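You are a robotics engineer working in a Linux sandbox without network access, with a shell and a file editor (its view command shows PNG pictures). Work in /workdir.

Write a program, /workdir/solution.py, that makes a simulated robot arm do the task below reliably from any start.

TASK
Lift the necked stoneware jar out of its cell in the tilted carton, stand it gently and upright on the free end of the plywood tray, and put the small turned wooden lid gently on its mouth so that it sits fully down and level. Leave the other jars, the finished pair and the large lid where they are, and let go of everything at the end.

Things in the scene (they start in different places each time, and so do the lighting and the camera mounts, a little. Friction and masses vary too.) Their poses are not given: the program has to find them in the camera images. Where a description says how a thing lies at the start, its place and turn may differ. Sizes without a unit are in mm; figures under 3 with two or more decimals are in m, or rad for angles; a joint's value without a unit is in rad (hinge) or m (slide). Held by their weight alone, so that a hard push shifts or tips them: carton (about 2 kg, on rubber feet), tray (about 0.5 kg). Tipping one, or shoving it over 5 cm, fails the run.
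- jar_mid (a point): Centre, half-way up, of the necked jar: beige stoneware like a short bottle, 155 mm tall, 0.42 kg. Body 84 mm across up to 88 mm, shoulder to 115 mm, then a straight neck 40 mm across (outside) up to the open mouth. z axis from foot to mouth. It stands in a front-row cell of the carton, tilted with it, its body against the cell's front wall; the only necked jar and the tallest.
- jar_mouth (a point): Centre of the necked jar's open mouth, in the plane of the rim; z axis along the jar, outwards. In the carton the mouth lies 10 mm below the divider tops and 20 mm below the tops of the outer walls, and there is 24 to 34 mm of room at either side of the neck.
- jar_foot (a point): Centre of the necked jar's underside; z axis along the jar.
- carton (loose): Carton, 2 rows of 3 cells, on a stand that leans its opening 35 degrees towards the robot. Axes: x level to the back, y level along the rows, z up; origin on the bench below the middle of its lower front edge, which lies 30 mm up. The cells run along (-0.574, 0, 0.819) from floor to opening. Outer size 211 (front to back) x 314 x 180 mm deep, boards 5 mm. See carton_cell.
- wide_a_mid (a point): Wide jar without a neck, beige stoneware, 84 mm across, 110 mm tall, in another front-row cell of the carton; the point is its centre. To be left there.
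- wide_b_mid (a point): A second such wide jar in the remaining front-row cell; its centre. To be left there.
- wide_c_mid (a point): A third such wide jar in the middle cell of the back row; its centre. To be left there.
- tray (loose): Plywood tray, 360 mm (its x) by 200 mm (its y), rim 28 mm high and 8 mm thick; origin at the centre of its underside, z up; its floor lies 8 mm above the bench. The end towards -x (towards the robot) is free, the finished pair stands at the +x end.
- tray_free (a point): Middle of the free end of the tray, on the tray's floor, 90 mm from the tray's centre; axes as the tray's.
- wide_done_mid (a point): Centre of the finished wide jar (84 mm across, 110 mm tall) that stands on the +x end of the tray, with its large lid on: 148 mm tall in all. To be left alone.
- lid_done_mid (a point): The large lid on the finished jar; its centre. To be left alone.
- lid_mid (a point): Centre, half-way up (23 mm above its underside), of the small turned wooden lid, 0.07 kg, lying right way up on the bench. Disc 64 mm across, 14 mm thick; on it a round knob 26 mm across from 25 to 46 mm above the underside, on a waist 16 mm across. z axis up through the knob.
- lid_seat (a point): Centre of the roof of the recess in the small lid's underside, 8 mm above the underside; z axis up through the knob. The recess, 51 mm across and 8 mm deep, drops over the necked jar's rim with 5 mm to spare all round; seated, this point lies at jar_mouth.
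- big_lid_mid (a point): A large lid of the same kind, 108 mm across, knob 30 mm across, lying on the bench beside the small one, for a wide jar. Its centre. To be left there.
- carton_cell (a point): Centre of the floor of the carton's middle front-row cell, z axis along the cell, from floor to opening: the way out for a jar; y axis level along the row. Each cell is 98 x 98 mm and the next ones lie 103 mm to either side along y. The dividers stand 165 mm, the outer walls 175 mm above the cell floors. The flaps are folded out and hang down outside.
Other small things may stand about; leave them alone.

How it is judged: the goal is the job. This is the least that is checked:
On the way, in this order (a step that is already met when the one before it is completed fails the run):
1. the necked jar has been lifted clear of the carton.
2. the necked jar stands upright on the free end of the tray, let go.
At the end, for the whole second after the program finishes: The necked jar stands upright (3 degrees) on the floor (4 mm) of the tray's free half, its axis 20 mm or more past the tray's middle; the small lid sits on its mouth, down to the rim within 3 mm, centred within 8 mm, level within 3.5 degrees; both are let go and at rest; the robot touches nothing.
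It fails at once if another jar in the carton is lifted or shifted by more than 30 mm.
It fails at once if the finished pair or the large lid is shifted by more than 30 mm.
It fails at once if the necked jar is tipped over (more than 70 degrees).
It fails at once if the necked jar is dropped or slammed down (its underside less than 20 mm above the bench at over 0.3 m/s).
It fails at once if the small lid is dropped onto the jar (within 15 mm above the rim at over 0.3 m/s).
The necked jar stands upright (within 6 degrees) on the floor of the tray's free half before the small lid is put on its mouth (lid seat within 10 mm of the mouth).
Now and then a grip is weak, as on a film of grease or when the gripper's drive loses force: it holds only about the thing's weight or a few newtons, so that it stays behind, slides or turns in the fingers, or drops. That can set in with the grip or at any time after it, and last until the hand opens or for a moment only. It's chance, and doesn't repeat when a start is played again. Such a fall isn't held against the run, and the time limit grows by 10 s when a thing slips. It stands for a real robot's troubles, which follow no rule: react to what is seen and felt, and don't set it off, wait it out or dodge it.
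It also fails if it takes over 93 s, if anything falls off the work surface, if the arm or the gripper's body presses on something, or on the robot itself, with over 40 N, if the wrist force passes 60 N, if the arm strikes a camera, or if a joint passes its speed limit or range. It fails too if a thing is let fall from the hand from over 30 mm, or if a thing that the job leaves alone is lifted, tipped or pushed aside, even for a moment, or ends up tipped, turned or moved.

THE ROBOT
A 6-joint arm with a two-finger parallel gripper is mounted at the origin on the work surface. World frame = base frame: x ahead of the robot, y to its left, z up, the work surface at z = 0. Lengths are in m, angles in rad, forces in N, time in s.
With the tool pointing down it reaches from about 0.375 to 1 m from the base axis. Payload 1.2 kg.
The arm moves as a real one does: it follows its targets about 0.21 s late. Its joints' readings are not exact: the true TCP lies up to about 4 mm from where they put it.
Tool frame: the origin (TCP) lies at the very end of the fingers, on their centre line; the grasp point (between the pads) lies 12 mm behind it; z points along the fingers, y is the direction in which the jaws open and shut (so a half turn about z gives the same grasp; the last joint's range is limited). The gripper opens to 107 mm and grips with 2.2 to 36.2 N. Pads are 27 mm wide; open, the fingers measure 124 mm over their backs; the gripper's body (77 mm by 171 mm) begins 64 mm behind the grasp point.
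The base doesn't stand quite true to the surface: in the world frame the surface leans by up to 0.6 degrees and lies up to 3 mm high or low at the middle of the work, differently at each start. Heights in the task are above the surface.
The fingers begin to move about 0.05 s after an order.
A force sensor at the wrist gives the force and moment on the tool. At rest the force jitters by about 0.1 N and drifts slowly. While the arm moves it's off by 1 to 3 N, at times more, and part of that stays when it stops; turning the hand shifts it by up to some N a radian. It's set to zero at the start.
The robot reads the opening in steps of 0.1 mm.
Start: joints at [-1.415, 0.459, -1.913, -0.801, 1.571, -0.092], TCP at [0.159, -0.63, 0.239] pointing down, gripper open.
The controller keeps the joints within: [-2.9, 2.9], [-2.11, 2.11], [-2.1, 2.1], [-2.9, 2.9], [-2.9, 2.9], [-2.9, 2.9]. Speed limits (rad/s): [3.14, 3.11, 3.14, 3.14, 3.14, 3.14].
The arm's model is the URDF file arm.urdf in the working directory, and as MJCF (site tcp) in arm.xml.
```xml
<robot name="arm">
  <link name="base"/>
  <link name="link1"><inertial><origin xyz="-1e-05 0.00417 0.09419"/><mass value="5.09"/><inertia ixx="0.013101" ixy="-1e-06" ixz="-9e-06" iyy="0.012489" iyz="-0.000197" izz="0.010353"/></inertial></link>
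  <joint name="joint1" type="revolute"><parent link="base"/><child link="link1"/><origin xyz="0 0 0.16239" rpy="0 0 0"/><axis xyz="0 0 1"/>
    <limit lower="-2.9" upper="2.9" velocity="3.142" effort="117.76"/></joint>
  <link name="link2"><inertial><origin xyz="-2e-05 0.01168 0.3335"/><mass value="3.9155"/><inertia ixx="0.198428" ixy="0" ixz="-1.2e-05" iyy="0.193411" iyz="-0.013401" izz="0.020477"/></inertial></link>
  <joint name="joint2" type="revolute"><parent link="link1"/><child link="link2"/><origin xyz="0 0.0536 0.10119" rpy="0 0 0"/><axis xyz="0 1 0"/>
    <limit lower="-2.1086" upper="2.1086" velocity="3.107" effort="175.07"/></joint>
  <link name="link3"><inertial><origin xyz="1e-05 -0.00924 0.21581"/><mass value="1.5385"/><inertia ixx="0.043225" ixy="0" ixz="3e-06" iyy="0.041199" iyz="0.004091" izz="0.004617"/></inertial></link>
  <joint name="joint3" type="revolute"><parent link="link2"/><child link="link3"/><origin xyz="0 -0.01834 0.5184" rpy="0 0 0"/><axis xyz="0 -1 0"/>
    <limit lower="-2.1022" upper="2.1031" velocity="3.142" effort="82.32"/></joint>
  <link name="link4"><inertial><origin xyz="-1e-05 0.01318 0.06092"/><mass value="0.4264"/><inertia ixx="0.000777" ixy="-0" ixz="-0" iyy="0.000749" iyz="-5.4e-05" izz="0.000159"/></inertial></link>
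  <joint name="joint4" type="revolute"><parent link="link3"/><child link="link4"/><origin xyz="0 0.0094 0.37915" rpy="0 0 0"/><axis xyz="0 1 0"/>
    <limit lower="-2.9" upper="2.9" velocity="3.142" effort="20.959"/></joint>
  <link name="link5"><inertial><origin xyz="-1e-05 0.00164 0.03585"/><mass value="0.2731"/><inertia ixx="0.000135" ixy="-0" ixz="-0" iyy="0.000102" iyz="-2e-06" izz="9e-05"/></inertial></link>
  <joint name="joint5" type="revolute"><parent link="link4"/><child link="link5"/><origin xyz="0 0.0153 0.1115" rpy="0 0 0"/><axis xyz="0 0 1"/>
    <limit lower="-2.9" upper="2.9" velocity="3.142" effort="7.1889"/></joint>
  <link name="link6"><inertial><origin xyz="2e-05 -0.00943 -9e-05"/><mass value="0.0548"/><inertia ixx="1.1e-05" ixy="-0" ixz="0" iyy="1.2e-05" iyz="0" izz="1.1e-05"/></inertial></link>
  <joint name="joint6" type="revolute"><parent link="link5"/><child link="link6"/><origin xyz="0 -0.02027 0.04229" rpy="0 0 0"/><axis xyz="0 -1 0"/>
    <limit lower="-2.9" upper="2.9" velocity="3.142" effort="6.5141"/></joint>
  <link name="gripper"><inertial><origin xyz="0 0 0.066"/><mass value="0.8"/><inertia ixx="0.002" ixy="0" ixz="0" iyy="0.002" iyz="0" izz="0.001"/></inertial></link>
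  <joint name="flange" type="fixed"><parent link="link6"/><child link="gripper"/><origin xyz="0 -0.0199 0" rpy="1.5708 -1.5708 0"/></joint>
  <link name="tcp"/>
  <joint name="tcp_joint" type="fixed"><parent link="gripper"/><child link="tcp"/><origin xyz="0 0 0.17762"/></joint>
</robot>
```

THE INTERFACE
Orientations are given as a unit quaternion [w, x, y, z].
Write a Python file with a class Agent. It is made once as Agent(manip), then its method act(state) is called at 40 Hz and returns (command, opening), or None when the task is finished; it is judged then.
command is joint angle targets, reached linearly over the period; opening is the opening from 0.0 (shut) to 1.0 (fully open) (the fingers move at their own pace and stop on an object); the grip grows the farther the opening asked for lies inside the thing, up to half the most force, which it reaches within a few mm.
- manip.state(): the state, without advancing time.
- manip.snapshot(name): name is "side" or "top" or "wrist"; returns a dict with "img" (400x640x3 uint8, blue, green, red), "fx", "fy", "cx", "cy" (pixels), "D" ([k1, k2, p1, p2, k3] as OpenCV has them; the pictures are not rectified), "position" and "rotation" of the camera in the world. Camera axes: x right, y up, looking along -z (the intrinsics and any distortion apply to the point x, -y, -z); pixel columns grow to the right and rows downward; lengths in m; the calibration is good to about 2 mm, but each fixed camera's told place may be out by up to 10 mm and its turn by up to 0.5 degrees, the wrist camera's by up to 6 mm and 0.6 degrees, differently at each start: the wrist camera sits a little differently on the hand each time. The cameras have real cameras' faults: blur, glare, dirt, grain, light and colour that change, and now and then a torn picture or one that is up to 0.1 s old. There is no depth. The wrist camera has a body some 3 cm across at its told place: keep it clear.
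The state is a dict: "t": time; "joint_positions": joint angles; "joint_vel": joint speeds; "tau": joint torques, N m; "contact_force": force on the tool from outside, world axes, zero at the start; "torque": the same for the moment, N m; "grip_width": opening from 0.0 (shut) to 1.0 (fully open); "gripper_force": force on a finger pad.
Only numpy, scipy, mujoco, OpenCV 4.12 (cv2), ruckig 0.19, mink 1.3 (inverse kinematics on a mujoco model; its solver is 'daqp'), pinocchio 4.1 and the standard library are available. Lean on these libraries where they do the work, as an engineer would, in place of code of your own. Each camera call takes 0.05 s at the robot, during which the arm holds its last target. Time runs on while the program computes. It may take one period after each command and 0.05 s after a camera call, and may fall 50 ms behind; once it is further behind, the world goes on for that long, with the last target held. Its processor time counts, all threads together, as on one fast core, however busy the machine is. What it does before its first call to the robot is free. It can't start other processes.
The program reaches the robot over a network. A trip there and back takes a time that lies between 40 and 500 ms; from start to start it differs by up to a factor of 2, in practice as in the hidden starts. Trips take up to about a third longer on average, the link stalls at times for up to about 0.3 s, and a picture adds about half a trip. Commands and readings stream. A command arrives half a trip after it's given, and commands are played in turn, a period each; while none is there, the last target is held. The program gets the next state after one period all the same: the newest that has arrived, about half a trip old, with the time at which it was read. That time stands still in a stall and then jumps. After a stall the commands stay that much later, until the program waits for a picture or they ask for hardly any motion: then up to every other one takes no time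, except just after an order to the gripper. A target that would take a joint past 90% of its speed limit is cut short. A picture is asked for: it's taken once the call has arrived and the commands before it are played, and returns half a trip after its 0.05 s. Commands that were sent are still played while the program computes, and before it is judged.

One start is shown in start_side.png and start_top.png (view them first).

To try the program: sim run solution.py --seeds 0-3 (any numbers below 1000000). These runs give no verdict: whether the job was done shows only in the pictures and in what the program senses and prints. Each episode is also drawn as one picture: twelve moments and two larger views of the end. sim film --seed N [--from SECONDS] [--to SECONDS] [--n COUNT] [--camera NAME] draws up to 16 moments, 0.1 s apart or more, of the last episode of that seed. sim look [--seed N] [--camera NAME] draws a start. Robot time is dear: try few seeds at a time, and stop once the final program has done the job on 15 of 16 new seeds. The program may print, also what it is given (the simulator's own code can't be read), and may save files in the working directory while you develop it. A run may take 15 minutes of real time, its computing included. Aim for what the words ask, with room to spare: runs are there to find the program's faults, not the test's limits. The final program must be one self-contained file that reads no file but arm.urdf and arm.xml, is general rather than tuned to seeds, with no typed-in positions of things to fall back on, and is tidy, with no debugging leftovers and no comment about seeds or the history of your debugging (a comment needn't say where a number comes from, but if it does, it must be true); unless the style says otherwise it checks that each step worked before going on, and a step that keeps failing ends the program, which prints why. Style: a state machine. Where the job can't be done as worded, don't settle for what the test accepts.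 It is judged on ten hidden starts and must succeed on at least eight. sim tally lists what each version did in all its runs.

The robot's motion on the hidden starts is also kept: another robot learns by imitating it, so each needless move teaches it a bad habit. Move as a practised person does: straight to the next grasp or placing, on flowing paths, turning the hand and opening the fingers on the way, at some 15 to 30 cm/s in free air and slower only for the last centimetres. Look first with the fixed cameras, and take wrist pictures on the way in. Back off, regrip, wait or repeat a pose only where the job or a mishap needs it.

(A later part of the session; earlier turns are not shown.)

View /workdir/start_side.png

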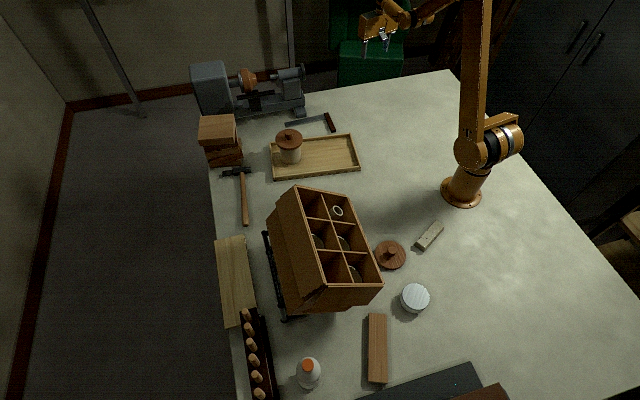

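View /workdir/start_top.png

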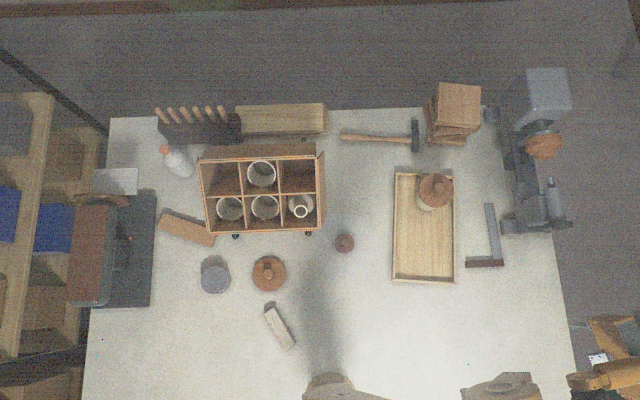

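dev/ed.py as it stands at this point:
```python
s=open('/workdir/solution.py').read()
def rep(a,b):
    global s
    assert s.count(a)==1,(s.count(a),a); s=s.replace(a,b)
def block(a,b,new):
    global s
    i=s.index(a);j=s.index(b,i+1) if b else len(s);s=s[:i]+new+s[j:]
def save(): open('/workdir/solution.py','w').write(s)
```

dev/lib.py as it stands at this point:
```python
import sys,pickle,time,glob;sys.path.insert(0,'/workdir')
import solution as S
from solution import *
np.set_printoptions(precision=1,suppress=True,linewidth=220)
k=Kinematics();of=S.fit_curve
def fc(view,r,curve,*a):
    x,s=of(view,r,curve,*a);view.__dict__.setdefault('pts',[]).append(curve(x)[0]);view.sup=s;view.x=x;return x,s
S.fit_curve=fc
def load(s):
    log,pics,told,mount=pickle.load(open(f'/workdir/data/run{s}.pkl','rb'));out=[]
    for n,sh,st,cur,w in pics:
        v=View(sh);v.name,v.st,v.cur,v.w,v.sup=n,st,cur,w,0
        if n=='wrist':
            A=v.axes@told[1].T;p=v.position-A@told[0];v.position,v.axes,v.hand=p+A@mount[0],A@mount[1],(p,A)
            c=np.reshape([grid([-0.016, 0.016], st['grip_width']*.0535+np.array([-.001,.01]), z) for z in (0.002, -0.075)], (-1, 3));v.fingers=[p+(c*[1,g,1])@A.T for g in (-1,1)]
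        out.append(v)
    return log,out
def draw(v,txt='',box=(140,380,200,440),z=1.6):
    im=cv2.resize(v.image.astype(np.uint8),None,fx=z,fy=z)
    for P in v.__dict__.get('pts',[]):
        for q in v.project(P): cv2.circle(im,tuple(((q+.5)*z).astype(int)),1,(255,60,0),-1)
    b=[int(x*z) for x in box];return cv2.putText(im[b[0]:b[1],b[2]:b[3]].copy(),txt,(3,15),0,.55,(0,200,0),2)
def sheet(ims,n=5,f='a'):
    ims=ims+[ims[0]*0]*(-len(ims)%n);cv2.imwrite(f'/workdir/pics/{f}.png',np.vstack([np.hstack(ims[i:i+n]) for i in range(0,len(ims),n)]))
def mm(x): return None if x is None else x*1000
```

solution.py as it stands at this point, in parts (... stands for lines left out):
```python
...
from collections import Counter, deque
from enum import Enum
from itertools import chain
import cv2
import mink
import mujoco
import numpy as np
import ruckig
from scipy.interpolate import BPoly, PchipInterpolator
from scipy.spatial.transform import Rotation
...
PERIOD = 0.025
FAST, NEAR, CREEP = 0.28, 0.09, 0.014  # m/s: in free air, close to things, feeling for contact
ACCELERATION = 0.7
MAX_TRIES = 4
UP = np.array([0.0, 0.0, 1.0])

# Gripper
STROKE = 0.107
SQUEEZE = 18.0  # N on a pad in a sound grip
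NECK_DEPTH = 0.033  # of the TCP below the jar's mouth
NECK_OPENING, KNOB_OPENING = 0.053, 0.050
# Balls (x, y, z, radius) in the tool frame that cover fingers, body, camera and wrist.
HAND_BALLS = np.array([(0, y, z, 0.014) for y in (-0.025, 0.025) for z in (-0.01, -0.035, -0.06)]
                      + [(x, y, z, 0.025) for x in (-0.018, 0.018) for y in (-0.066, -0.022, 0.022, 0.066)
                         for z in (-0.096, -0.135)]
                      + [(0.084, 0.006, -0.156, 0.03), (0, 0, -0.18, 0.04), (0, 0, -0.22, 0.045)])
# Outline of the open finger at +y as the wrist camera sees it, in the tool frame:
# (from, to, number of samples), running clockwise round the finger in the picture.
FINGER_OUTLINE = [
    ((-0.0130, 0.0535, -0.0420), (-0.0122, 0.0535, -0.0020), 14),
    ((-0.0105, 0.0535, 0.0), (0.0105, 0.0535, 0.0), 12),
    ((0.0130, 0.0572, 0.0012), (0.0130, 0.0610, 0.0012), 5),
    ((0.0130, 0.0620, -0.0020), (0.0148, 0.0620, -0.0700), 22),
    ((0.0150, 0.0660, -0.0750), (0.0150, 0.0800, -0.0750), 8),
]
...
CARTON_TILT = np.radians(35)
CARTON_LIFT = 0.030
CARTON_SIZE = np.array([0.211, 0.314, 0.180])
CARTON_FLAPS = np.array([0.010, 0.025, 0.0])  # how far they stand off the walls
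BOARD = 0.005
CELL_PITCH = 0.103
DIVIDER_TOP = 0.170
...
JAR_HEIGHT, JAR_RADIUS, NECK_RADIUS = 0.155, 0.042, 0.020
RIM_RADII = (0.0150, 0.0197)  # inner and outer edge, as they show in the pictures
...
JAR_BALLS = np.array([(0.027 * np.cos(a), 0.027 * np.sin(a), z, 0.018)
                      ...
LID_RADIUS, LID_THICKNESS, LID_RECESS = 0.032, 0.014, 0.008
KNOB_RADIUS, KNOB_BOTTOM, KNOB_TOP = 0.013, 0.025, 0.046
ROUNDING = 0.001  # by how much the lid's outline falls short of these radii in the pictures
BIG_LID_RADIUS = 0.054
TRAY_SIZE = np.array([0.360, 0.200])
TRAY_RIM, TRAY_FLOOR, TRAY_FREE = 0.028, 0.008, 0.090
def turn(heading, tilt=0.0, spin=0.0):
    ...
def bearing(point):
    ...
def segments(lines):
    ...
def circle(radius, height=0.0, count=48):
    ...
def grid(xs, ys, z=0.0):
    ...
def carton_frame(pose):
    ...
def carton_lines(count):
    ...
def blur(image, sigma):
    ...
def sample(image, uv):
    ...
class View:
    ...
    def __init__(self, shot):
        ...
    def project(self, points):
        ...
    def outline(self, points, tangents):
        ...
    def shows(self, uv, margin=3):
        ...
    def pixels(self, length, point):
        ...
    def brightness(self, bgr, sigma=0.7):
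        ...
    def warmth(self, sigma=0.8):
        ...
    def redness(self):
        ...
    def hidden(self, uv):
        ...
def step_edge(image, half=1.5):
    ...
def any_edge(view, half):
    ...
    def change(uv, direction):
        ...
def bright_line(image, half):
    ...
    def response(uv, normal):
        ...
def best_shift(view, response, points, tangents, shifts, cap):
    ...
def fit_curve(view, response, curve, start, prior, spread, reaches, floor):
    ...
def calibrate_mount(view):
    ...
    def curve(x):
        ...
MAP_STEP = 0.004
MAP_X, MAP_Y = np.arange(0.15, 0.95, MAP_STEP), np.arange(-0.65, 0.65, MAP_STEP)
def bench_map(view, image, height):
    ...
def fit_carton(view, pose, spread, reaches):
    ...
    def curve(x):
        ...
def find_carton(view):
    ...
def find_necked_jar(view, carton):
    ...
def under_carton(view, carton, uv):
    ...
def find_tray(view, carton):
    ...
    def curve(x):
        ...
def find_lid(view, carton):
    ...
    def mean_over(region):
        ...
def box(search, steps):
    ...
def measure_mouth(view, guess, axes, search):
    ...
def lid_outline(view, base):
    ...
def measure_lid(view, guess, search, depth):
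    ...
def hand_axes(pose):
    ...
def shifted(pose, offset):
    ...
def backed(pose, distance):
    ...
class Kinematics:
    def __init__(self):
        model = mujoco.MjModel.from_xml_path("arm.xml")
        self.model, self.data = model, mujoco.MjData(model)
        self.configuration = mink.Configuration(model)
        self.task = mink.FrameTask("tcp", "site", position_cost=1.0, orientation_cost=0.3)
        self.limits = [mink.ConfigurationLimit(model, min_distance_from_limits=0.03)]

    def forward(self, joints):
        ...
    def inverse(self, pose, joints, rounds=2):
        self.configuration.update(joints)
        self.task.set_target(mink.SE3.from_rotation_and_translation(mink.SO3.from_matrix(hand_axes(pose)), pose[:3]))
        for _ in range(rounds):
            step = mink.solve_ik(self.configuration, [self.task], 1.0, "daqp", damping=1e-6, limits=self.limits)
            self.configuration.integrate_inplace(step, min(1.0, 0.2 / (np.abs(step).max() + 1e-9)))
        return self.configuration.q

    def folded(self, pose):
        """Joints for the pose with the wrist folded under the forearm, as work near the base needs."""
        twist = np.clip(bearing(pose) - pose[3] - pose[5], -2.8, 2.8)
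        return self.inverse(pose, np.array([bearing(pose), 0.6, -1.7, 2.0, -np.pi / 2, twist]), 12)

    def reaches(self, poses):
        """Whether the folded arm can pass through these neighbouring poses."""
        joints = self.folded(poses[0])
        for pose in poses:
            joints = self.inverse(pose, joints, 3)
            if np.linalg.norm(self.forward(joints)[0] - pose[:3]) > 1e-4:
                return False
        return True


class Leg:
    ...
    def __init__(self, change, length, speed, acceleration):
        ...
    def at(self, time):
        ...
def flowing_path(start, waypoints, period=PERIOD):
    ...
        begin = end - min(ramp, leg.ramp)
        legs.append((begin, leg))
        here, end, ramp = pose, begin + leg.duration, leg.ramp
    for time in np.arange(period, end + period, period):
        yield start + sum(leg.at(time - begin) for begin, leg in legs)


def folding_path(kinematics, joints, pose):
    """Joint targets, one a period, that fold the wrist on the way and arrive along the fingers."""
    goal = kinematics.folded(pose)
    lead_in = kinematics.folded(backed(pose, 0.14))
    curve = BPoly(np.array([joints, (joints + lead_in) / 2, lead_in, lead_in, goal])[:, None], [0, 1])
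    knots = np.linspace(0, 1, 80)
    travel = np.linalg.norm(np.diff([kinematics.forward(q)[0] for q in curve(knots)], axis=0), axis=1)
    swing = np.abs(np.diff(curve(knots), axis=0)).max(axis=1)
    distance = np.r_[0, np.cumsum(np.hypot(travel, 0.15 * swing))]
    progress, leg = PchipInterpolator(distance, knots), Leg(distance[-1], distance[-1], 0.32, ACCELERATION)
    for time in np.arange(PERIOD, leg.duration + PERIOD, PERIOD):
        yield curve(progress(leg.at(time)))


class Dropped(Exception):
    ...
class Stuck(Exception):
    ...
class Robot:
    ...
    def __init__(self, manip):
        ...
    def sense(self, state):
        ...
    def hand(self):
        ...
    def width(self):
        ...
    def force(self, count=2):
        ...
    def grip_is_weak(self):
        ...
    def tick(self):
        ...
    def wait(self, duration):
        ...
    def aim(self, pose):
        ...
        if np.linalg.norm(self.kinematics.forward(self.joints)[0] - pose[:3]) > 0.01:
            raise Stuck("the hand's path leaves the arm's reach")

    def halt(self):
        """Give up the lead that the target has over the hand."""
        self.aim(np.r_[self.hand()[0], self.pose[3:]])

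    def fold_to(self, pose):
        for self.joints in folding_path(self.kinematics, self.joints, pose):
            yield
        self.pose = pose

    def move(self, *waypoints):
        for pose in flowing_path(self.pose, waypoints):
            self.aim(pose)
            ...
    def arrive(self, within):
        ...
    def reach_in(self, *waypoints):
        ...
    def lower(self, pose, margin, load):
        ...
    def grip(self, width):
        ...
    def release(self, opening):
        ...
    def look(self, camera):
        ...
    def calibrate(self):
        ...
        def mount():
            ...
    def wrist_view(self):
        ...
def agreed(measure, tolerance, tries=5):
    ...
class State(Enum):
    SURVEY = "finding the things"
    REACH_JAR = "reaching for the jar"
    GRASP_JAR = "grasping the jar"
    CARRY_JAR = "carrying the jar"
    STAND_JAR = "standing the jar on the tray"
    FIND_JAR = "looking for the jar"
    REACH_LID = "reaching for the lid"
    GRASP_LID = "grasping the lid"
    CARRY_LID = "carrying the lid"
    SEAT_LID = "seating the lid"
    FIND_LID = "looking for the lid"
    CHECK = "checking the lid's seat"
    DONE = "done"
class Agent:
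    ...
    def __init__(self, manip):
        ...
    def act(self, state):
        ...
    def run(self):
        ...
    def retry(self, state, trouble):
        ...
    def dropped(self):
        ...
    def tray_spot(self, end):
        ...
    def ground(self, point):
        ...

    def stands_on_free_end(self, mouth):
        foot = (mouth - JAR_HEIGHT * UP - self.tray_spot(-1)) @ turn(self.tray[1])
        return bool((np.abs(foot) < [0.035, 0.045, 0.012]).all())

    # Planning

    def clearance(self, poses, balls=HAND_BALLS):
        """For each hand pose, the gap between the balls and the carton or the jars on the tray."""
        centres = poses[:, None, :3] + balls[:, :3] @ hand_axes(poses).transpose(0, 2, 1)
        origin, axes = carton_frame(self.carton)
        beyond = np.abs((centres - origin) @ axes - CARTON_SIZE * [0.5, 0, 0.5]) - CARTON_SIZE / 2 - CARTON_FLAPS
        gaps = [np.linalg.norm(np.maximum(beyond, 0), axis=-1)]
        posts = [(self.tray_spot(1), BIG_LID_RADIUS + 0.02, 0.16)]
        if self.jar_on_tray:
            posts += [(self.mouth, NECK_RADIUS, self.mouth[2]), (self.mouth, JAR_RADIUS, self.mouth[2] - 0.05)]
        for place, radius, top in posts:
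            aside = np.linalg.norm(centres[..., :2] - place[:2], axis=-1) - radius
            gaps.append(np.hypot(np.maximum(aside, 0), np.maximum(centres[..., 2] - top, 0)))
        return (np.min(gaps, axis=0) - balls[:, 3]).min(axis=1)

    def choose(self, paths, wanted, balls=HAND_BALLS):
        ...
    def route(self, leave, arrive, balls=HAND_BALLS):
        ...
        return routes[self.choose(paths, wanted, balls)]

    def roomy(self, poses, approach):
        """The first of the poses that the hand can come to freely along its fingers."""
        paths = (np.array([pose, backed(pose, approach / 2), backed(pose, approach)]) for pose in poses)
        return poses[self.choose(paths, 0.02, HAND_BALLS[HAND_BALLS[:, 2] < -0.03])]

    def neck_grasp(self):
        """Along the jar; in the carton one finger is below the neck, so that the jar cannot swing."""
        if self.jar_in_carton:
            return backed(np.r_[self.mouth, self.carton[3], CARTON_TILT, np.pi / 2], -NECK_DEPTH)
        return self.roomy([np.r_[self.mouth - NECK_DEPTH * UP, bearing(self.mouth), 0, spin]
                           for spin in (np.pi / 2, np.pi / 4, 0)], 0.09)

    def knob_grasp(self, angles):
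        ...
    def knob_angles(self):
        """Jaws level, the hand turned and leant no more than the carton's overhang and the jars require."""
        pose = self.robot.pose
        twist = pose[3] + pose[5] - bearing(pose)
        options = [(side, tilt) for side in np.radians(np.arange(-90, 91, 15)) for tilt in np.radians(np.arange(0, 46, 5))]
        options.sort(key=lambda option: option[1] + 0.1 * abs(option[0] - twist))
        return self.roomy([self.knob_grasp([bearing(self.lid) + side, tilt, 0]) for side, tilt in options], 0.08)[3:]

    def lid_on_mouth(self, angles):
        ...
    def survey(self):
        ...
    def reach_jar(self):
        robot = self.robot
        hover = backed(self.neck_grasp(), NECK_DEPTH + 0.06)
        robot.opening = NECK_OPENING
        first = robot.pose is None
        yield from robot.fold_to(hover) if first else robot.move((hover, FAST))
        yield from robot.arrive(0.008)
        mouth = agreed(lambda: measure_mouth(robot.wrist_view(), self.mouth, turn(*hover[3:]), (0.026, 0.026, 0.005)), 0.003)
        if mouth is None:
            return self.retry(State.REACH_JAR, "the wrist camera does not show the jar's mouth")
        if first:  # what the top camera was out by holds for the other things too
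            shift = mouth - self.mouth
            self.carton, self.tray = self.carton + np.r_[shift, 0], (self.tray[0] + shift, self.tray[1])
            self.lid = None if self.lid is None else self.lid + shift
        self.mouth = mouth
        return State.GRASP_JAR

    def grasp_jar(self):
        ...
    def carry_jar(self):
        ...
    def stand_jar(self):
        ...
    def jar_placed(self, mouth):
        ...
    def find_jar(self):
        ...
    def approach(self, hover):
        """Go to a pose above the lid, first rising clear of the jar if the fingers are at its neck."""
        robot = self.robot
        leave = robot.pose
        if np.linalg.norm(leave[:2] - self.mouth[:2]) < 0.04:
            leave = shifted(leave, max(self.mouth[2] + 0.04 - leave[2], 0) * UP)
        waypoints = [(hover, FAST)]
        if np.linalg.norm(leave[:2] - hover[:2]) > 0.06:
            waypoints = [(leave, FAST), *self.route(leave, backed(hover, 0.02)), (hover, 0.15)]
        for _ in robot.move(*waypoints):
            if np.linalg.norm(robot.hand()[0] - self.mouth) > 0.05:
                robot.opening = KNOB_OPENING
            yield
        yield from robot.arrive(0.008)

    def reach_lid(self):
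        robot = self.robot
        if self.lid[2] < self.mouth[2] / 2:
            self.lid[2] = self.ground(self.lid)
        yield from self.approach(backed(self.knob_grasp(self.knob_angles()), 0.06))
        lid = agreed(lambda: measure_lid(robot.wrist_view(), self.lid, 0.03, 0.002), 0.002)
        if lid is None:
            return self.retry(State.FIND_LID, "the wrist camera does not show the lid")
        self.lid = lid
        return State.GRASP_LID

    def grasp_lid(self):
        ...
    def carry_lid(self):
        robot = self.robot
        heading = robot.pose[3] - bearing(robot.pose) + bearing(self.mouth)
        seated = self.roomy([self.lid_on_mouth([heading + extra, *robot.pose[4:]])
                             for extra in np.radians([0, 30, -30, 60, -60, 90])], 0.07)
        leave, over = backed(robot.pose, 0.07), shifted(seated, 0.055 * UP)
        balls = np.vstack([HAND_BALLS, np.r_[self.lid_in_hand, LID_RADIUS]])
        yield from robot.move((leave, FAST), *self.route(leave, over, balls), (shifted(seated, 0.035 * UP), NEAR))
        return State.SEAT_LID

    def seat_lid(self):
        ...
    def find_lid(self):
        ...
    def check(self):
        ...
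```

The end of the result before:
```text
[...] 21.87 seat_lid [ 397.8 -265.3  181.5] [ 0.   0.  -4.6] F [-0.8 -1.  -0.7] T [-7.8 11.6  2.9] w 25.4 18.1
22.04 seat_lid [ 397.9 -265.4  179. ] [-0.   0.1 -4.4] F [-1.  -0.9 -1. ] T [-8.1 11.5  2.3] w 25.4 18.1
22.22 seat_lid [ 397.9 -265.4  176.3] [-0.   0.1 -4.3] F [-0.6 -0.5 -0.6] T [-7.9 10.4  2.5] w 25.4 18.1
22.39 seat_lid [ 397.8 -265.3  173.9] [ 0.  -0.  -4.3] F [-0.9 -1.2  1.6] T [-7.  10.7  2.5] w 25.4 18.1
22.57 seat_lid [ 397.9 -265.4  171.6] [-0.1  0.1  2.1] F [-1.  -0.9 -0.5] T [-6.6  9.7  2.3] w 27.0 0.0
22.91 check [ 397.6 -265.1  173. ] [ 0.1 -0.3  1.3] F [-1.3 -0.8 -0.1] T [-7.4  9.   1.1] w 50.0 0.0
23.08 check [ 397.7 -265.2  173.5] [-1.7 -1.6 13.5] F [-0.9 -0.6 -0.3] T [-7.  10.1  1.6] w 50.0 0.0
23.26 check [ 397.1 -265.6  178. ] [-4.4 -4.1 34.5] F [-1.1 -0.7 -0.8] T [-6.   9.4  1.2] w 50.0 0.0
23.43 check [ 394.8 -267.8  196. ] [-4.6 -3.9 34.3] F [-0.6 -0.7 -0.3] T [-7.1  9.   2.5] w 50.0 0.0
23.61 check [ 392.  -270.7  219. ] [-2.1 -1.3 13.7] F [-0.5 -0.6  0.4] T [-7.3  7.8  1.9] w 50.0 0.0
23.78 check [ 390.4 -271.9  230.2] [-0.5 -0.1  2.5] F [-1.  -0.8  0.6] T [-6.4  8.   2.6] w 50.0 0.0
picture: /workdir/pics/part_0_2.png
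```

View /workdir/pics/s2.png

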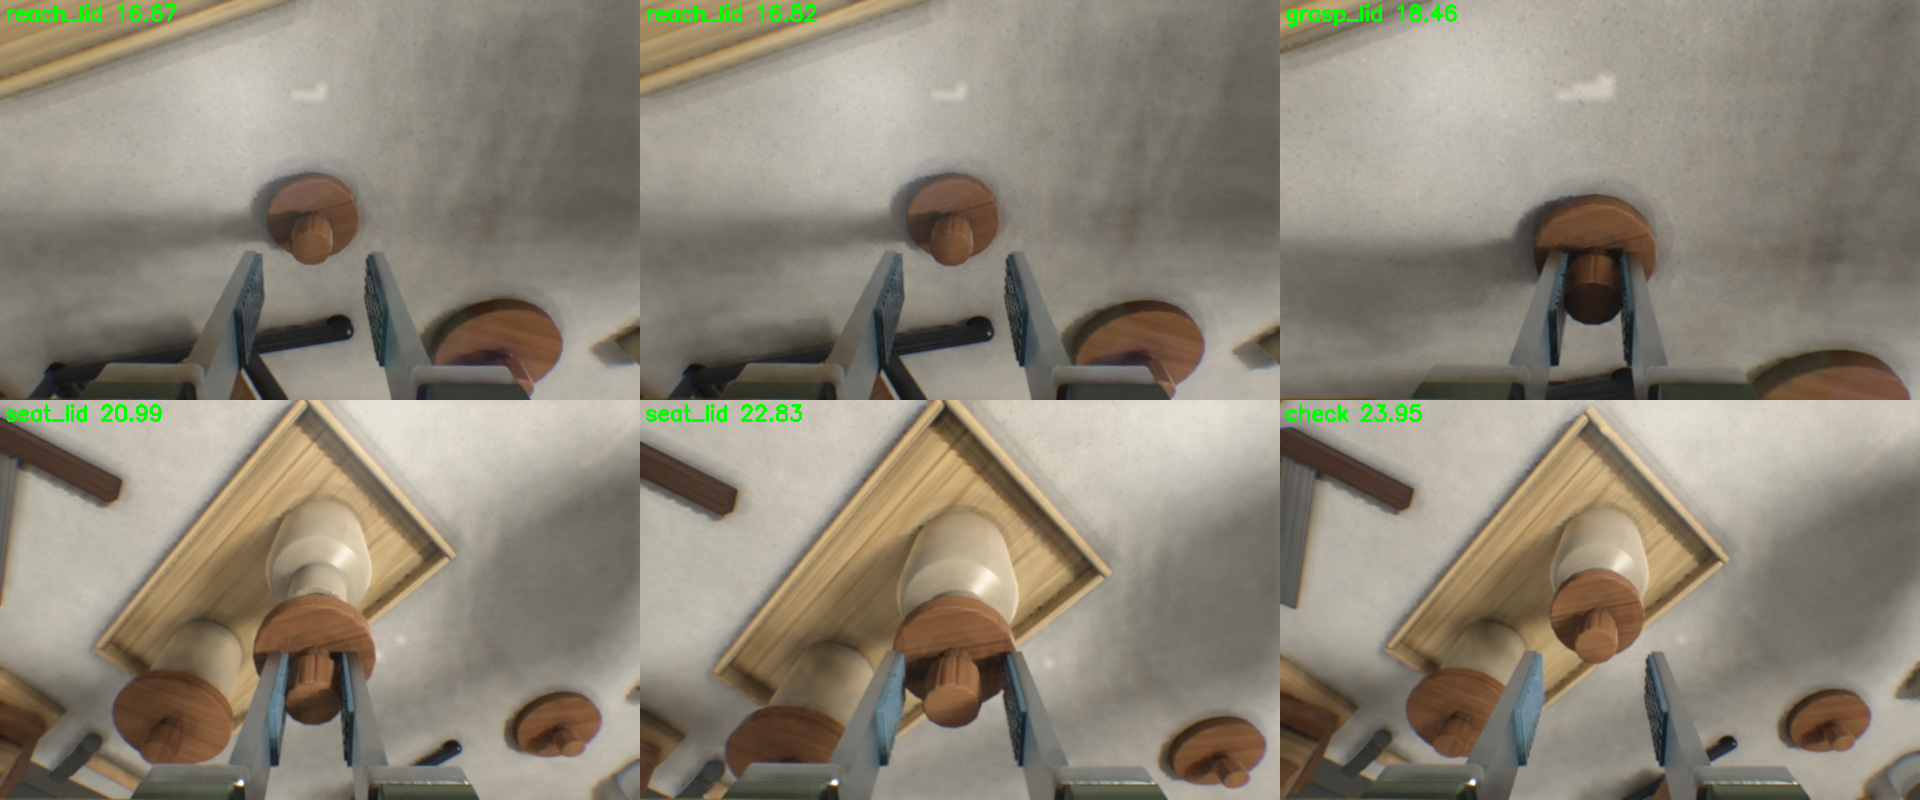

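```bash
cd /workdir; cat > dev/e3.py <<'E'
from ed import *
block("# Balls (x, y, z, radius)","# Outline of the open",'''# Balls (x, y, z, radius) in the tool frame that cover fingers, body, camera and flange.
FINGER_BALLS = np.array([(0, y, z, 0.014) for y in (-0.025, 0.025) for z in (-0.01, -0.035, -0.06)])
BODY_BALLS = np.array([(x, y, z, 0.025) for x in (-0.018, 0.018) for y in (-0.066, -0.022, 0.022, 0.066)
                       for z in (-0.096, -0.135)]
                      + [(0.084, 0.006, -0.156, 0.03), (0, 0, -0.18, 0.04), (0, 0, -0.22, 0.04)])
HAND_BALLS = np.vstack([FINGER_BALLS, BODY_BALLS])
# The same in the frame of link 4, for the wrist, which juts out beyond the hand when it is folded.
WRIST_BALLS = np.array([(0, y, 0, 0.048) for y in (-0.06, -0.02, 0.02)] + [(0, 0.015, z, 0.04) for z in (0.06, 0.11)])
''')
block("    def reaches(","class Leg",'''    def wrist_balls(self, poses):
        """Centres of the wrist's balls at each of these neighbouring poses. None if one is out of reach."""
        joints, link, centres = self.folded(poses[0]), self.data.body("link4"), []
        for pose in poses:
            joints = self.inverse(pose, joints)
            if np.linalg.norm(self.forward(joints)[0] - pose[:3]) > 1e-4:
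                return None
            centres.append(link.xpos + WRIST_BALLS[:, :3] @ link.xmat.reshape(3, 3).T)
        return np.array(centres)


''')
rep("rounds=2","rounds=4")
rep('''(np.abs(step).max() + 1e-9)))
''','''(np.abs(step).max() + 1e-9)))
            if np.abs(step).max() < 0.005:
                break
''')
block("    def clearance(","    def neck_grasp",'''    def gap(self, centres, radii):
        """The least gap between these balls and the carton or the jars on the tray."""
        origin, axes = carton_frame(self.carton)
        beyond = np.abs((centres - origin) @ axes - CARTON_SIZE * [0.5, 0, 0.5]) - CARTON_SIZE / 2 - CARTON_FLAPS
        gaps = [np.linalg.norm(np.maximum(beyond, 0), axis=-1)]
        posts = [(self.tray_spot(1), BIG_LID_RADIUS + 0.02, 0.16)]
        if self.jar_on_tray:
            posts += [(self.mouth, NECK_RADIUS, self.mouth[2]), (self.mouth, JAR_RADIUS, self.mouth[2] - 0.05)]
        for place, radius, top in posts:
            aside = np.linalg.norm(centres[..., :2] - place[:2], axis=-1) - radius
            gaps.append(np.hypot(np.maximum(aside, 0), np.maximum(centres[..., 2] - top, 0)))
        return (np.min(gaps, axis=0) - radii).min()

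    def clearance(self, poses, balls, needed=0.0):
        """The least gap of hand and wrist over neighbouring poses; -1 if under `needed` or out of reach."""
        gap = self.gap(poses[:, None, :3] + balls[:, :3] @ hand_axes(poses).transpose(0, 2, 1), balls[:, 3])
        wrist = self.robot.kinematics.wrist_balls(poses) if gap >= needed else None
        return -1.0 if wrist is None else min(gap, self.gap(wrist, WRIST_BALLS[:, 3]))

    def choose(self, options, path_of, balls, gaps):
        """The first option whose path keeps the first of the gaps, or failing that the next gap."""
        for needed in gaps:
            for option in options:
                if self.clearance(np.array(list(path_of(option))), balls, needed) >= needed:
                    return option
        raise Stuck("there is no free way for the hand within the arm's reach")

    def route(self, leave, arrive, balls=HAND_BALLS):
        """Waypoints from one pose to the other: straight, or bowed and with the hand raised as need be."""
        back, middle = -turn(self.carton[3])[:, 0], (leave + arrive) / 2
        routes = [[(arrive, FAST)]]
        routes += [[(shifted(middle * [1, 1, 1, 1, lean, 1], bow * way), FAST), (arrive, FAST)]
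                   for bow in (0.03, 0.06, 0.10) for lean in (1.0, 0.4) for way in (UP, back, 0.7 * (UP + back), -back)]
        at_ends = min(self.clearance(pose[None], balls) for pose in (leave, arrive))
        gaps = np.clip(at_ends - 0.005, 0.008, [0.025, 0.015, 0.008])
        return self.choose(routes, lambda route: flowing_path(leave, route, 0.12), balls, gaps)

    def roomy(self, poses, approach):
        """The first of the poses that the hand can come to freely along its fingers."""
        return self.choose(poses, lambda pose: (pose, backed(pose, approach)), BODY_BALLS, (0.022, 0.012))

''')
save()
E
python3 dev/e3.py; cat > dev/t6.py <<'E'
from lib import *
import collections
class M:
    def state(s): return dict(t=0,joint_positions=np.array([-1.415,0.459,-1.913,-0.801,1.571,-0.092]))
a=Agent(M());r=a.robot;rng=np.random.default_rng(1);U=rng.uniform
def setup(c,t,l):
    a.carton=np.array(c);a.tray=(np.r_[t[:2],0],t[2]);a.lid=np.r_[l,0];a.mouth=a.tray_spot(-1)+.155*UP;a.jar_on_tray=True
    r.pose=np.r_[a.mouth-.033*UP,bearing(a.mouth),0,np.pi/2]
setup([.628,.223,0,-.107],[.571,-.309,.12],[.437,.242])
for tl in (0,5): print('seed6',[a.gap(k.wrist_balls(backed(a.knob_grasp([0,np.radians(tl),0]),b)[None]),WRIST_BALLS[:,3]) for b in (0,.02,.04)])
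def play(g):
    P=[]
    for _ in g:
        r.state=dict(t=0,joint_positions=r.joints,grip_width=.4);P.append(np.r_[r.pose if r.pose is not None else np.zeros(6),r.joints])
    return np.array(P)
n=0;st=[];fails=0
while n<int(sys.argv[1]):
    c=[U(.555,.65),U(.08,.25),0,U(-.26,.26)];t=[U(.46,.6),U(-.32,-.19),U(-.17,.17)];l=[U(.39,.51),U(-.1,.25)]
    lc=(np.r_[l,0]-c[:3])@turn(c[3])
    if l[1]-t[1]<.145 or c[1]-t[1]<.33 or (lc[0]>-.13 and abs(abs(lc[1])-.12)<.045) or lc[0]>-.07: continue
    n+=1;setup(c,t,l);stage='jar';T=[];ang=np.zeros(3)
    try:
        o,A=carton_frame(a.carton);a.mouth=o+A@[.047,rng.choice([-.103,0,.103]),.16];a.jar_on_tray=False;a.jar_in_carton=True
        Q=np.array(list(folding_path(k,M().state()['joint_positions'],backed(a.neck_grasp(),.093))))[::4];g0=1
        for q in Q:
            p,R=k.forward(q);L=k.data.body('link4');g0=min(g0,a.gap(p+HAND_BALLS[:,:3]@R.T,HAND_BALLS[:,3]),a.gap(L.xpos+WRIST_BALLS[:,:3]@L.xmat.reshape(3,3).T,WRIST_BALLS[:,3]))
        r.pose=a.neck_grasp();r.joints=k.folded(r.pose);r.state['joint_positions']=r.joints
        def timed(g):
            t0=time.process_time();next(g);T.append(time.process_time()-t0);return play(g)
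        P1=timed(a.carry_jar());setup(c,t,l);r.joints=k.folded(r.pose);stage='angles'
        t0=time.process_time();ang=a.knob_angles();T.append(time.process_time()-t0);g=a.knob_grasp(ang);stage='approach'
        P2=timed(a.approach(backed(g,.06)));r.pose=g;r.joints=k.folded(g);a.lid_in_hand=(a.lid-g[:3])@hand_axes(g);stage='carry'
        P3=timed(a.carry_lid())
        st.append([g0*1000,*np.array(T)*1000,np.degrees(ang[1]),len(P1),len(P2),len(P3),a.clearance(P2[25::3,:6],HAND_BALLS)*1000,a.clearance(P3[::3,:6],np.vstack([HAND_BALLS,np.r_[a.lid_in_hand,.02]]))*1000,*[P[:,9].max()*100 for P in (P1,P2,P3)]])
    except Stuck as e: fails+=1;print(stage,str(e)[:20],np.array(c)*1000,np.array(t)*1000,np.array(l)*1000,lc*1000,np.degrees(ang))
print(fails,'fold gap, ms x4, tilt, ticks x3, gaps x2, q4 x3');print(np.percentile(st,[0,10,50,90,100],axis=0))
E
OMP_NUM_THREADS=1 python3 dev/t6.py 200
```

```text
seed6 [np.float64(-0.04216045878345194), np.float64(-0.025777417897673724), np.float64(-0.009394376973600224)]
seed6 [np.float64(-0.022095346345247305), np.float64(-0.004779851232816754), np.float64(0.012535826049612439)]
jar there is no free way [ 599.8  126.6    0.  -256.3] [ 550.4 -226.4  114.1] [423.8 -24.7] [-131.9 -190.9    0. ] [0. 0. 0.]
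angles there is no free way [555.6 124.6   0.  -41. ] [ 474.8 -237.7  -40.7] [477.  128.9] [-78.6   1.    0. ] [0. 0. 0.]
angles there is no free way [556.9 108.    0.  -98.3] [ 534.5 -272.8  130.1] [414.9  96.6] [-140.2  -25.4    0. ] [0. 0. 0.]
jar there is no free way [ 584.2  139.1    0.  -161. ] [ 594.3 -215.5  -12.8] [421.7 238.1] [-176.3   71.7    0. ] [0. 0. 0.]
angles there is no free way [574.8 161.3   0.  218.9] [ 495.5 -290.4  165.1] [498.5  86.3] [-90.7 -56.7   0. ] [0. 0. 0.]
angles there is no free way [ 558.2   87.9    0.  -139.5] [ 538.1 -264.9 -100.6] [426.3  61.4] [-126.9  -44.5    0. ] [0. 0. 0.]
angles there is no free way [558.5 153.2   0.  -28.7] [ 493.1 -214.7 -132.9] [449.7  85. ] [-106.8  -71.4    0. ] [0. 0. 0.]
angles there is no free way [559.6 186.6   0.  -98.8] [ 537.  -286.8   64.7] [405.1  79.2] [-143.2 -122.1    0. ] [0. 0. 0.]
8 fold gap, ms x4, tilt, ticks x3, gaps x2, q4 x3
[[ -6.6   5.8   4.4   4.8   7.    0.  120.   80.   88.   16.5   7.  234.3 232.9 183.4]
 [ 35.8   7.3   6.7   5.5   8.2   0.  126.1  86.1  92.   25.1   7.  242.5 241.1 206.2]
 [ 36.   11.8  18.2   7.   10.2  17.5 147.   97.  101.   28.4   7.  250.7 249.4 229.5]
 [ 36.2  27.3  37.8  14.5  20.   30.  167.9 120.  122.9  31.6   7.1 260.8 259.5 259.2]
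 [ 36.3  48.7  87.9 144.7  41.2  45.  178.  130.  133.   32.    7.1 267.8 266.7 272.4]]
```

```bash
cd /workdir; cat > dev/e4.py <<'E'
from ed import *
rep("(0, y, 0, 0.048)","(0, y, 0, 0.043)");rep("(0, 0.015, z, 0.04)","(0, 0.015, z, 0.037)")
rep("min_distance_from_limits=0.03","min_distance_from_limits=0.02")
block("def folding_path(","    knots = ",'''def folding_curve(kinematics, joints, pose, lead):
    """A joint curve over 0..1 that folds the wrist and comes in along the fingers from `lead` away."""
    lead_in = kinematics.folded(backed(pose, lead))
    corners = [joints, (joints + lead_in) / 2, lead_in, lead_in, kinematics.folded(pose)]
    return BPoly(np.array(corners)[:, None], [0, 1])


def even_pace(kinematics, curve):
    """Joint targets, one a period, that take the hand along a joint curve at an even speed."""
''')
rep('''    def fold_to(self, pose):
        for self.joints in folding_path(self.kinematics, self.joints, pose):
''','''    def follow(self, curve, pose):
        """Move along a joint curve that ends at the pose."""
        for joints in even_pace(self.kinematics, curve):
            self.joints = joints
''')
rep("robot.fold_to(hover) if","robot.follow(self.way_in(hover), hover) if")
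rep("    def roomy(",'''    def way_in(self, pose):
        """The joint curve from the start to a pose over the carton, arched enough to clear it."""
        kinematics = self.robot.kinematics
        for lead in (0.10, 0.14, 0.18, 0.22, 0.26):
            curve = folding_curve(kinematics, self.robot.joints, pose, lead)
            hands = map(kinematics.forward, curve(np.linspace(0, 1, 40)))
            if self.gap(np.array([place + HAND_BALLS[:, :3] @ axes.T for place, axes in hands]), HAND_BALLS[:, 3]) > 0.033:
                return curve
        raise Stuck("there is no free way to the carton")

    def roomy(''')
rep("(0.022, 0.012)","(0.022, 0.014, 0.006)")
rep("for side, tilt in options], 0.08)","for side, tilt in options], 0.06)")
rep("np.arange(0, 46, 5)","np.arange(0, 41, 4)")
rep("self.route(leave, backed(hover, 0.02)), (hover, 0.15)]","self.route(leave, hover)]")
rep("self.knob_angles()), 0.06)","self.knob_angles()), 0.055)")
rep("        balls = np.vstack([HAND_BALLS, np.r_[self.lid_in_hand, LID_RADIUS]])\n","""        edge = self.lid_in_hand + circle(LID_RADIUS - 0.008, LID_THICKNESS / 2, 10)[0] @ hand_axes(robot.pose)
        balls = np.vstack([HAND_BALLS, np.c_[edge, np.full(len(edge), 0.011)]])
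""")
rep("for bow in (0.03, 0.06, 0.10)","for bow in (0.03, 0.06, 0.10, 0.14)")
save()
E
python3 dev/e4.py; sed -i "s/folding_path(k,M().state()\['joint_positions'\],backed(a.neck_grasp(),.093))/even_pace(k,a.way_in(backed(a.neck_grasp(),.093)))/; s/a.jar_in_carton=True/a.jar_in_carton=True;r.joints=M().state()['joint_positions']/; s/backed(g,.06)/backed(g,.055)/" dev/t6.py; OMP_NUM_THREADS=1 python3 dev/t6.py 400
for s in $(seq 16 45); do sim look --seed $s --camera top; done | cut -d' ' -f2 > dev/looks.txt
cat > dev/t7.py <<'E'
from lib import *
sh=pickle.load(open('data/s4.pkl','rb'))['top'][0];sh['position']=np.array([.318,0,1.26]);sh['rotation']=np.array([.703,.078,-.078,-.703]);ims=[]
for f in open('dev/looks.txt').read().split():
    sh['img']=cv2.imread(f);v=View(sh);c=find_carton(v);j=find_necked_jar(v,c);t=find_tray(v,c);l=find_lid(v,c)
    print(f[-8:],mm(c),mm(j),t and mm(t[0]),mm(l),None if l is None else mm((l-c[:3])@turn(c[3])))
    v.pts=v.pts[-1:]
    if l is not None: v.pts.append(l+circle(.04,.014)[0])
    o,A=carton_frame(c);v.pts.append(o+(j+circle(.03)[0])@A.T)
    ims.append(draw(v,f[-7:],(110,330,170,490),1.2))
sheet(ims)
E
python3 dev/t7.py
```

View /workdir/pics/a.png

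```text
seed6 [np.float64(-0.037160458783451936), np.float64(-0.02077741789767372), np.float64(-0.00439437697360022)]
seed6 [np.float64(-0.0170953463452473), np.float64(0.00022014876718325083), np.float64(0.017535826049612444)]
carry there is no free way [555.6 124.6   0.  -41. ] [ 474.8 -237.7  -40.7] [477.  128.9] [-78.6   1.    0. ] [ 0.1 36.   0. ]
jar there is no free way [ 584.2  139.1    0.  -161. ] [ 594.3 -215.5  -12.8] [421.7 238.1] [-176.3   71.7    0. ] [0. 0. 0.]
carry there is no free way [573.6  95.8   0.   36. ] [ 568.9 -244.2  -89.2] [486.3  80.1] [-87.7 -12.6   0. ] [-5.7 36.   0. ]
carry there is no free way [ 602.4  158.9    0.  -241.1] [ 482.4 -284.5  -30.8] [414.6  27.5] [-151.  -172.4    0. ] [ 3.8 20.   0. ]
carry there is no free way [563.2 110.1   0.   69.3] [ 475.7 -239.7   44.5] [456.3  47.7] [-111.   -54.9    0. ] [ 6. 28.  0.]
angles there is no free way [572.  211.8   0.  123.8] [ 597.6 -312.6 -152.8] [508.7 146.7] [-70.8 -56.8   0. ] [0. 0. 0.]
carry there is no free way [569.5 135.    0.  -11.1] [ 500.6 -264.9   70. ] [481.8 107. ] [-87.4 -29.    0. ] [-2.5 36.   0. ]
7 fold gap, ms x4, tilt, ticks x3, gaps x2, q4 x3
[[ 31.3   5.5   4.6   4.8   6.5   0.  120.   71.   88.    8.4   6.7 234.3 232.4 175.1]
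 [ 36.    7.    6.7   5.7   7.1   0.  128.   78.   91.   24.1   7.  242.3 240.4 203.6]
 [ 36.   11.   18.6   7.1   8.8  16.  145.   91.  102.   27.7   7.  250.7 249.5 230.4]
 [ 36.2  22.7  38.3  14.2  16.9  28.  165.  111.  122.8  30.5   7.  261.3 259.5 257.8]
 [ 36.3  45.  106.9 109.7  73.1  40.  179.  125.  134.   33.3   7.1 268.1 266.7 274.8]]
k_14.png [ 641.7  105.9    0.2 -227. ] [ 46. 101. 160.] [ 434.4 -305.8    0. ] [425.5  -6.    0. ] [-185.5 -157.7   -0.2]
k_15.png [646.4 166.4   0.9 -59.6] [  47. -103.  160.] [ 507.  -280.6    0. ] [495. -29.   0.] [-139.5 -204.1   -0.9]
k_16.png [ 665.9  143.2    0.2 -151.9] [ 49. 101. 160.] [ 562.7 -266.6    0. ] [509.5 -47.5   0. ] [-125.8 -212.2   -0.2]
k_17.png [628.8 142.5   0.4 -51.2] [  48. -100.  160.] [ 473.1 -280.5    0. ] [395. 131.   0.] [-232.9  -23.4   -0.4]
k_18.png [572.  130.6   0.5 100.6] [  47. -104.  160.] [ 610.1 -296.9    0. ] [415.  147.5   0. ] [-154.5   32.6   -0.5]
k_19.png [580.6 222.8   0.7  18.1] [  46. -102.  160.] [ 599.5 -286.4    0. ] [421.5 -91.5   0. ] [-164.8 -311.3   -0.7]
k_20.png [647.1 -17.1   0.6  39.8] [ 45.  -0. 160.] [ 484.5 -298.6    0. ] [482.  -17.5   0. ] [-165.     6.2   -0.6]
k_21.png [625.8 107.9   0.  -32.1] [ 48. 105. 160.] [ 504.7 -263.4    0. ] [418. 170.   0.] [-209.6   55.4   -0. ]
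k_22.png [605.5 164.    0.9  73.9] [ 47. 106. 160.] [ 518.3 -304.7    0. ] [458.    8.5   0. ] [-158.5 -144.1   -0.9]
k_23.png [638.6 103.6  -0.3 -81.9] [ 48.  -1. 160.] [ 595.2 -317.3    0. ] [512.5 -85.    0. ] [-110.2 -198.3    0.3]
k_24.png [644.7  98.4   0.3 -91.8] [  49. -102.  160.] [ 540.9 -272.4    0. ] [484.5 167.    0. ] [-165.8   53.6   -0.3]
k_25.png [620.5  79.8   0.1 -95.7] [ 49.  -0. 160.] [ 551.2 -244.     0. ] [499.  132.5   0. ] [-125.9   40.8   -0.1]
k_26.png [645.  164.1   0.4  38. ] [ 48. 102. 160.] [ 539.5 -257.5    0. ] [427. 174.   0.] [-217.4   18.2   -0.4]
k_27.png [ 597.4  137.3    0.8 -138. ] [ 46.  -2. 160.] [ 487.  -293.4    0. ] [461.5 116.5   0. ] [-131.7  -39.3   -0.8]
k_28.png [611.6 181.3   0.8  89.3] [ 46. 105. 160.] [ 526.8 -289.2    0. ] [393.5 182.    0. ] [-217.1   20.2   -0.8]
k_29.png [597.8  31.3  -0.1 -12.2] [ 47.  -0. 160.] [ 479.5 -223.     0. ] [426.  115.5   0. ] [-172.9   82.1    0.1]
k_30.png [600.2 180.8   0.7  44.6] [ 47.   4. 160.] [ 601.9 -272.4    0. ] [516.5 -43.5   0. ] [ -93.6 -220.3   -0.7]
k_31.png [ 604.7  144.3    0.8 -150. ] [ 49.   3. 160.] [ 493.9 -278.1    0. ] [423. 154.   0.] [-181.1  -17.6   -0.8]
k_32.png [570.  200.4  -0.2  59.7] [ 48.   2. 160.] [ 509.4 -262.     0. ] [444.5 -55.5   0. ] [-140.6 -247.9    0.2]
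k_33.png [608.8 141.7   1.  195.2] [  44. -105.  160.] [ 465.5 -318.7    0. ] [428.5   0.5   0. ] [-204.3 -103.6   -1. ]
k_34.png [570.6 132.6   0.9  94.2] [  46. -101.  160.] [ 624.1 -313.9    0. ] [456.5 -77.    0. ] [-133.3 -198.    -0.9]
k_35.png [569.3  98.9   0.8  23.1] [  45. -104.  160.] [ 474.1 -343.9    0. ] [371. 154.   0.] [-197.    59.6   -0.8]
k_36.png [643.5 125.4   0.6  68.4] [ 47.  -2. 160.] [ 529.4 -333.7    0. ] [444.5 -65.    0. ] [-211.5 -176.4   -0.6]
Traceback (most recent call last):
  File "/workdir/dev/t7.py", line 4, in <module>
    sh['img']=cv2.imread(f);v=View(sh);c=find_carton(v);j=find_necked_jar(v,c);t=find_tray(v,c);l=find_lid(v,c)
                                                          ~~~~~~~~~~~~~~~^^^^^
  File "/workdir/solution.py", line 324, in find_necked_jar
    origin, axes = carton_frame(carton)
                   ~~~~~~~~~~~~^^^^^^^^
  File "/workdir/solution.py", line 105, in carton_frame
    return pose[:3] + CARTON_LIFT * UP, turn(pose[3], CARTON_TILT)
           ~~~~^^^^
TypeError: 'NoneType' object is not subscriptable
```

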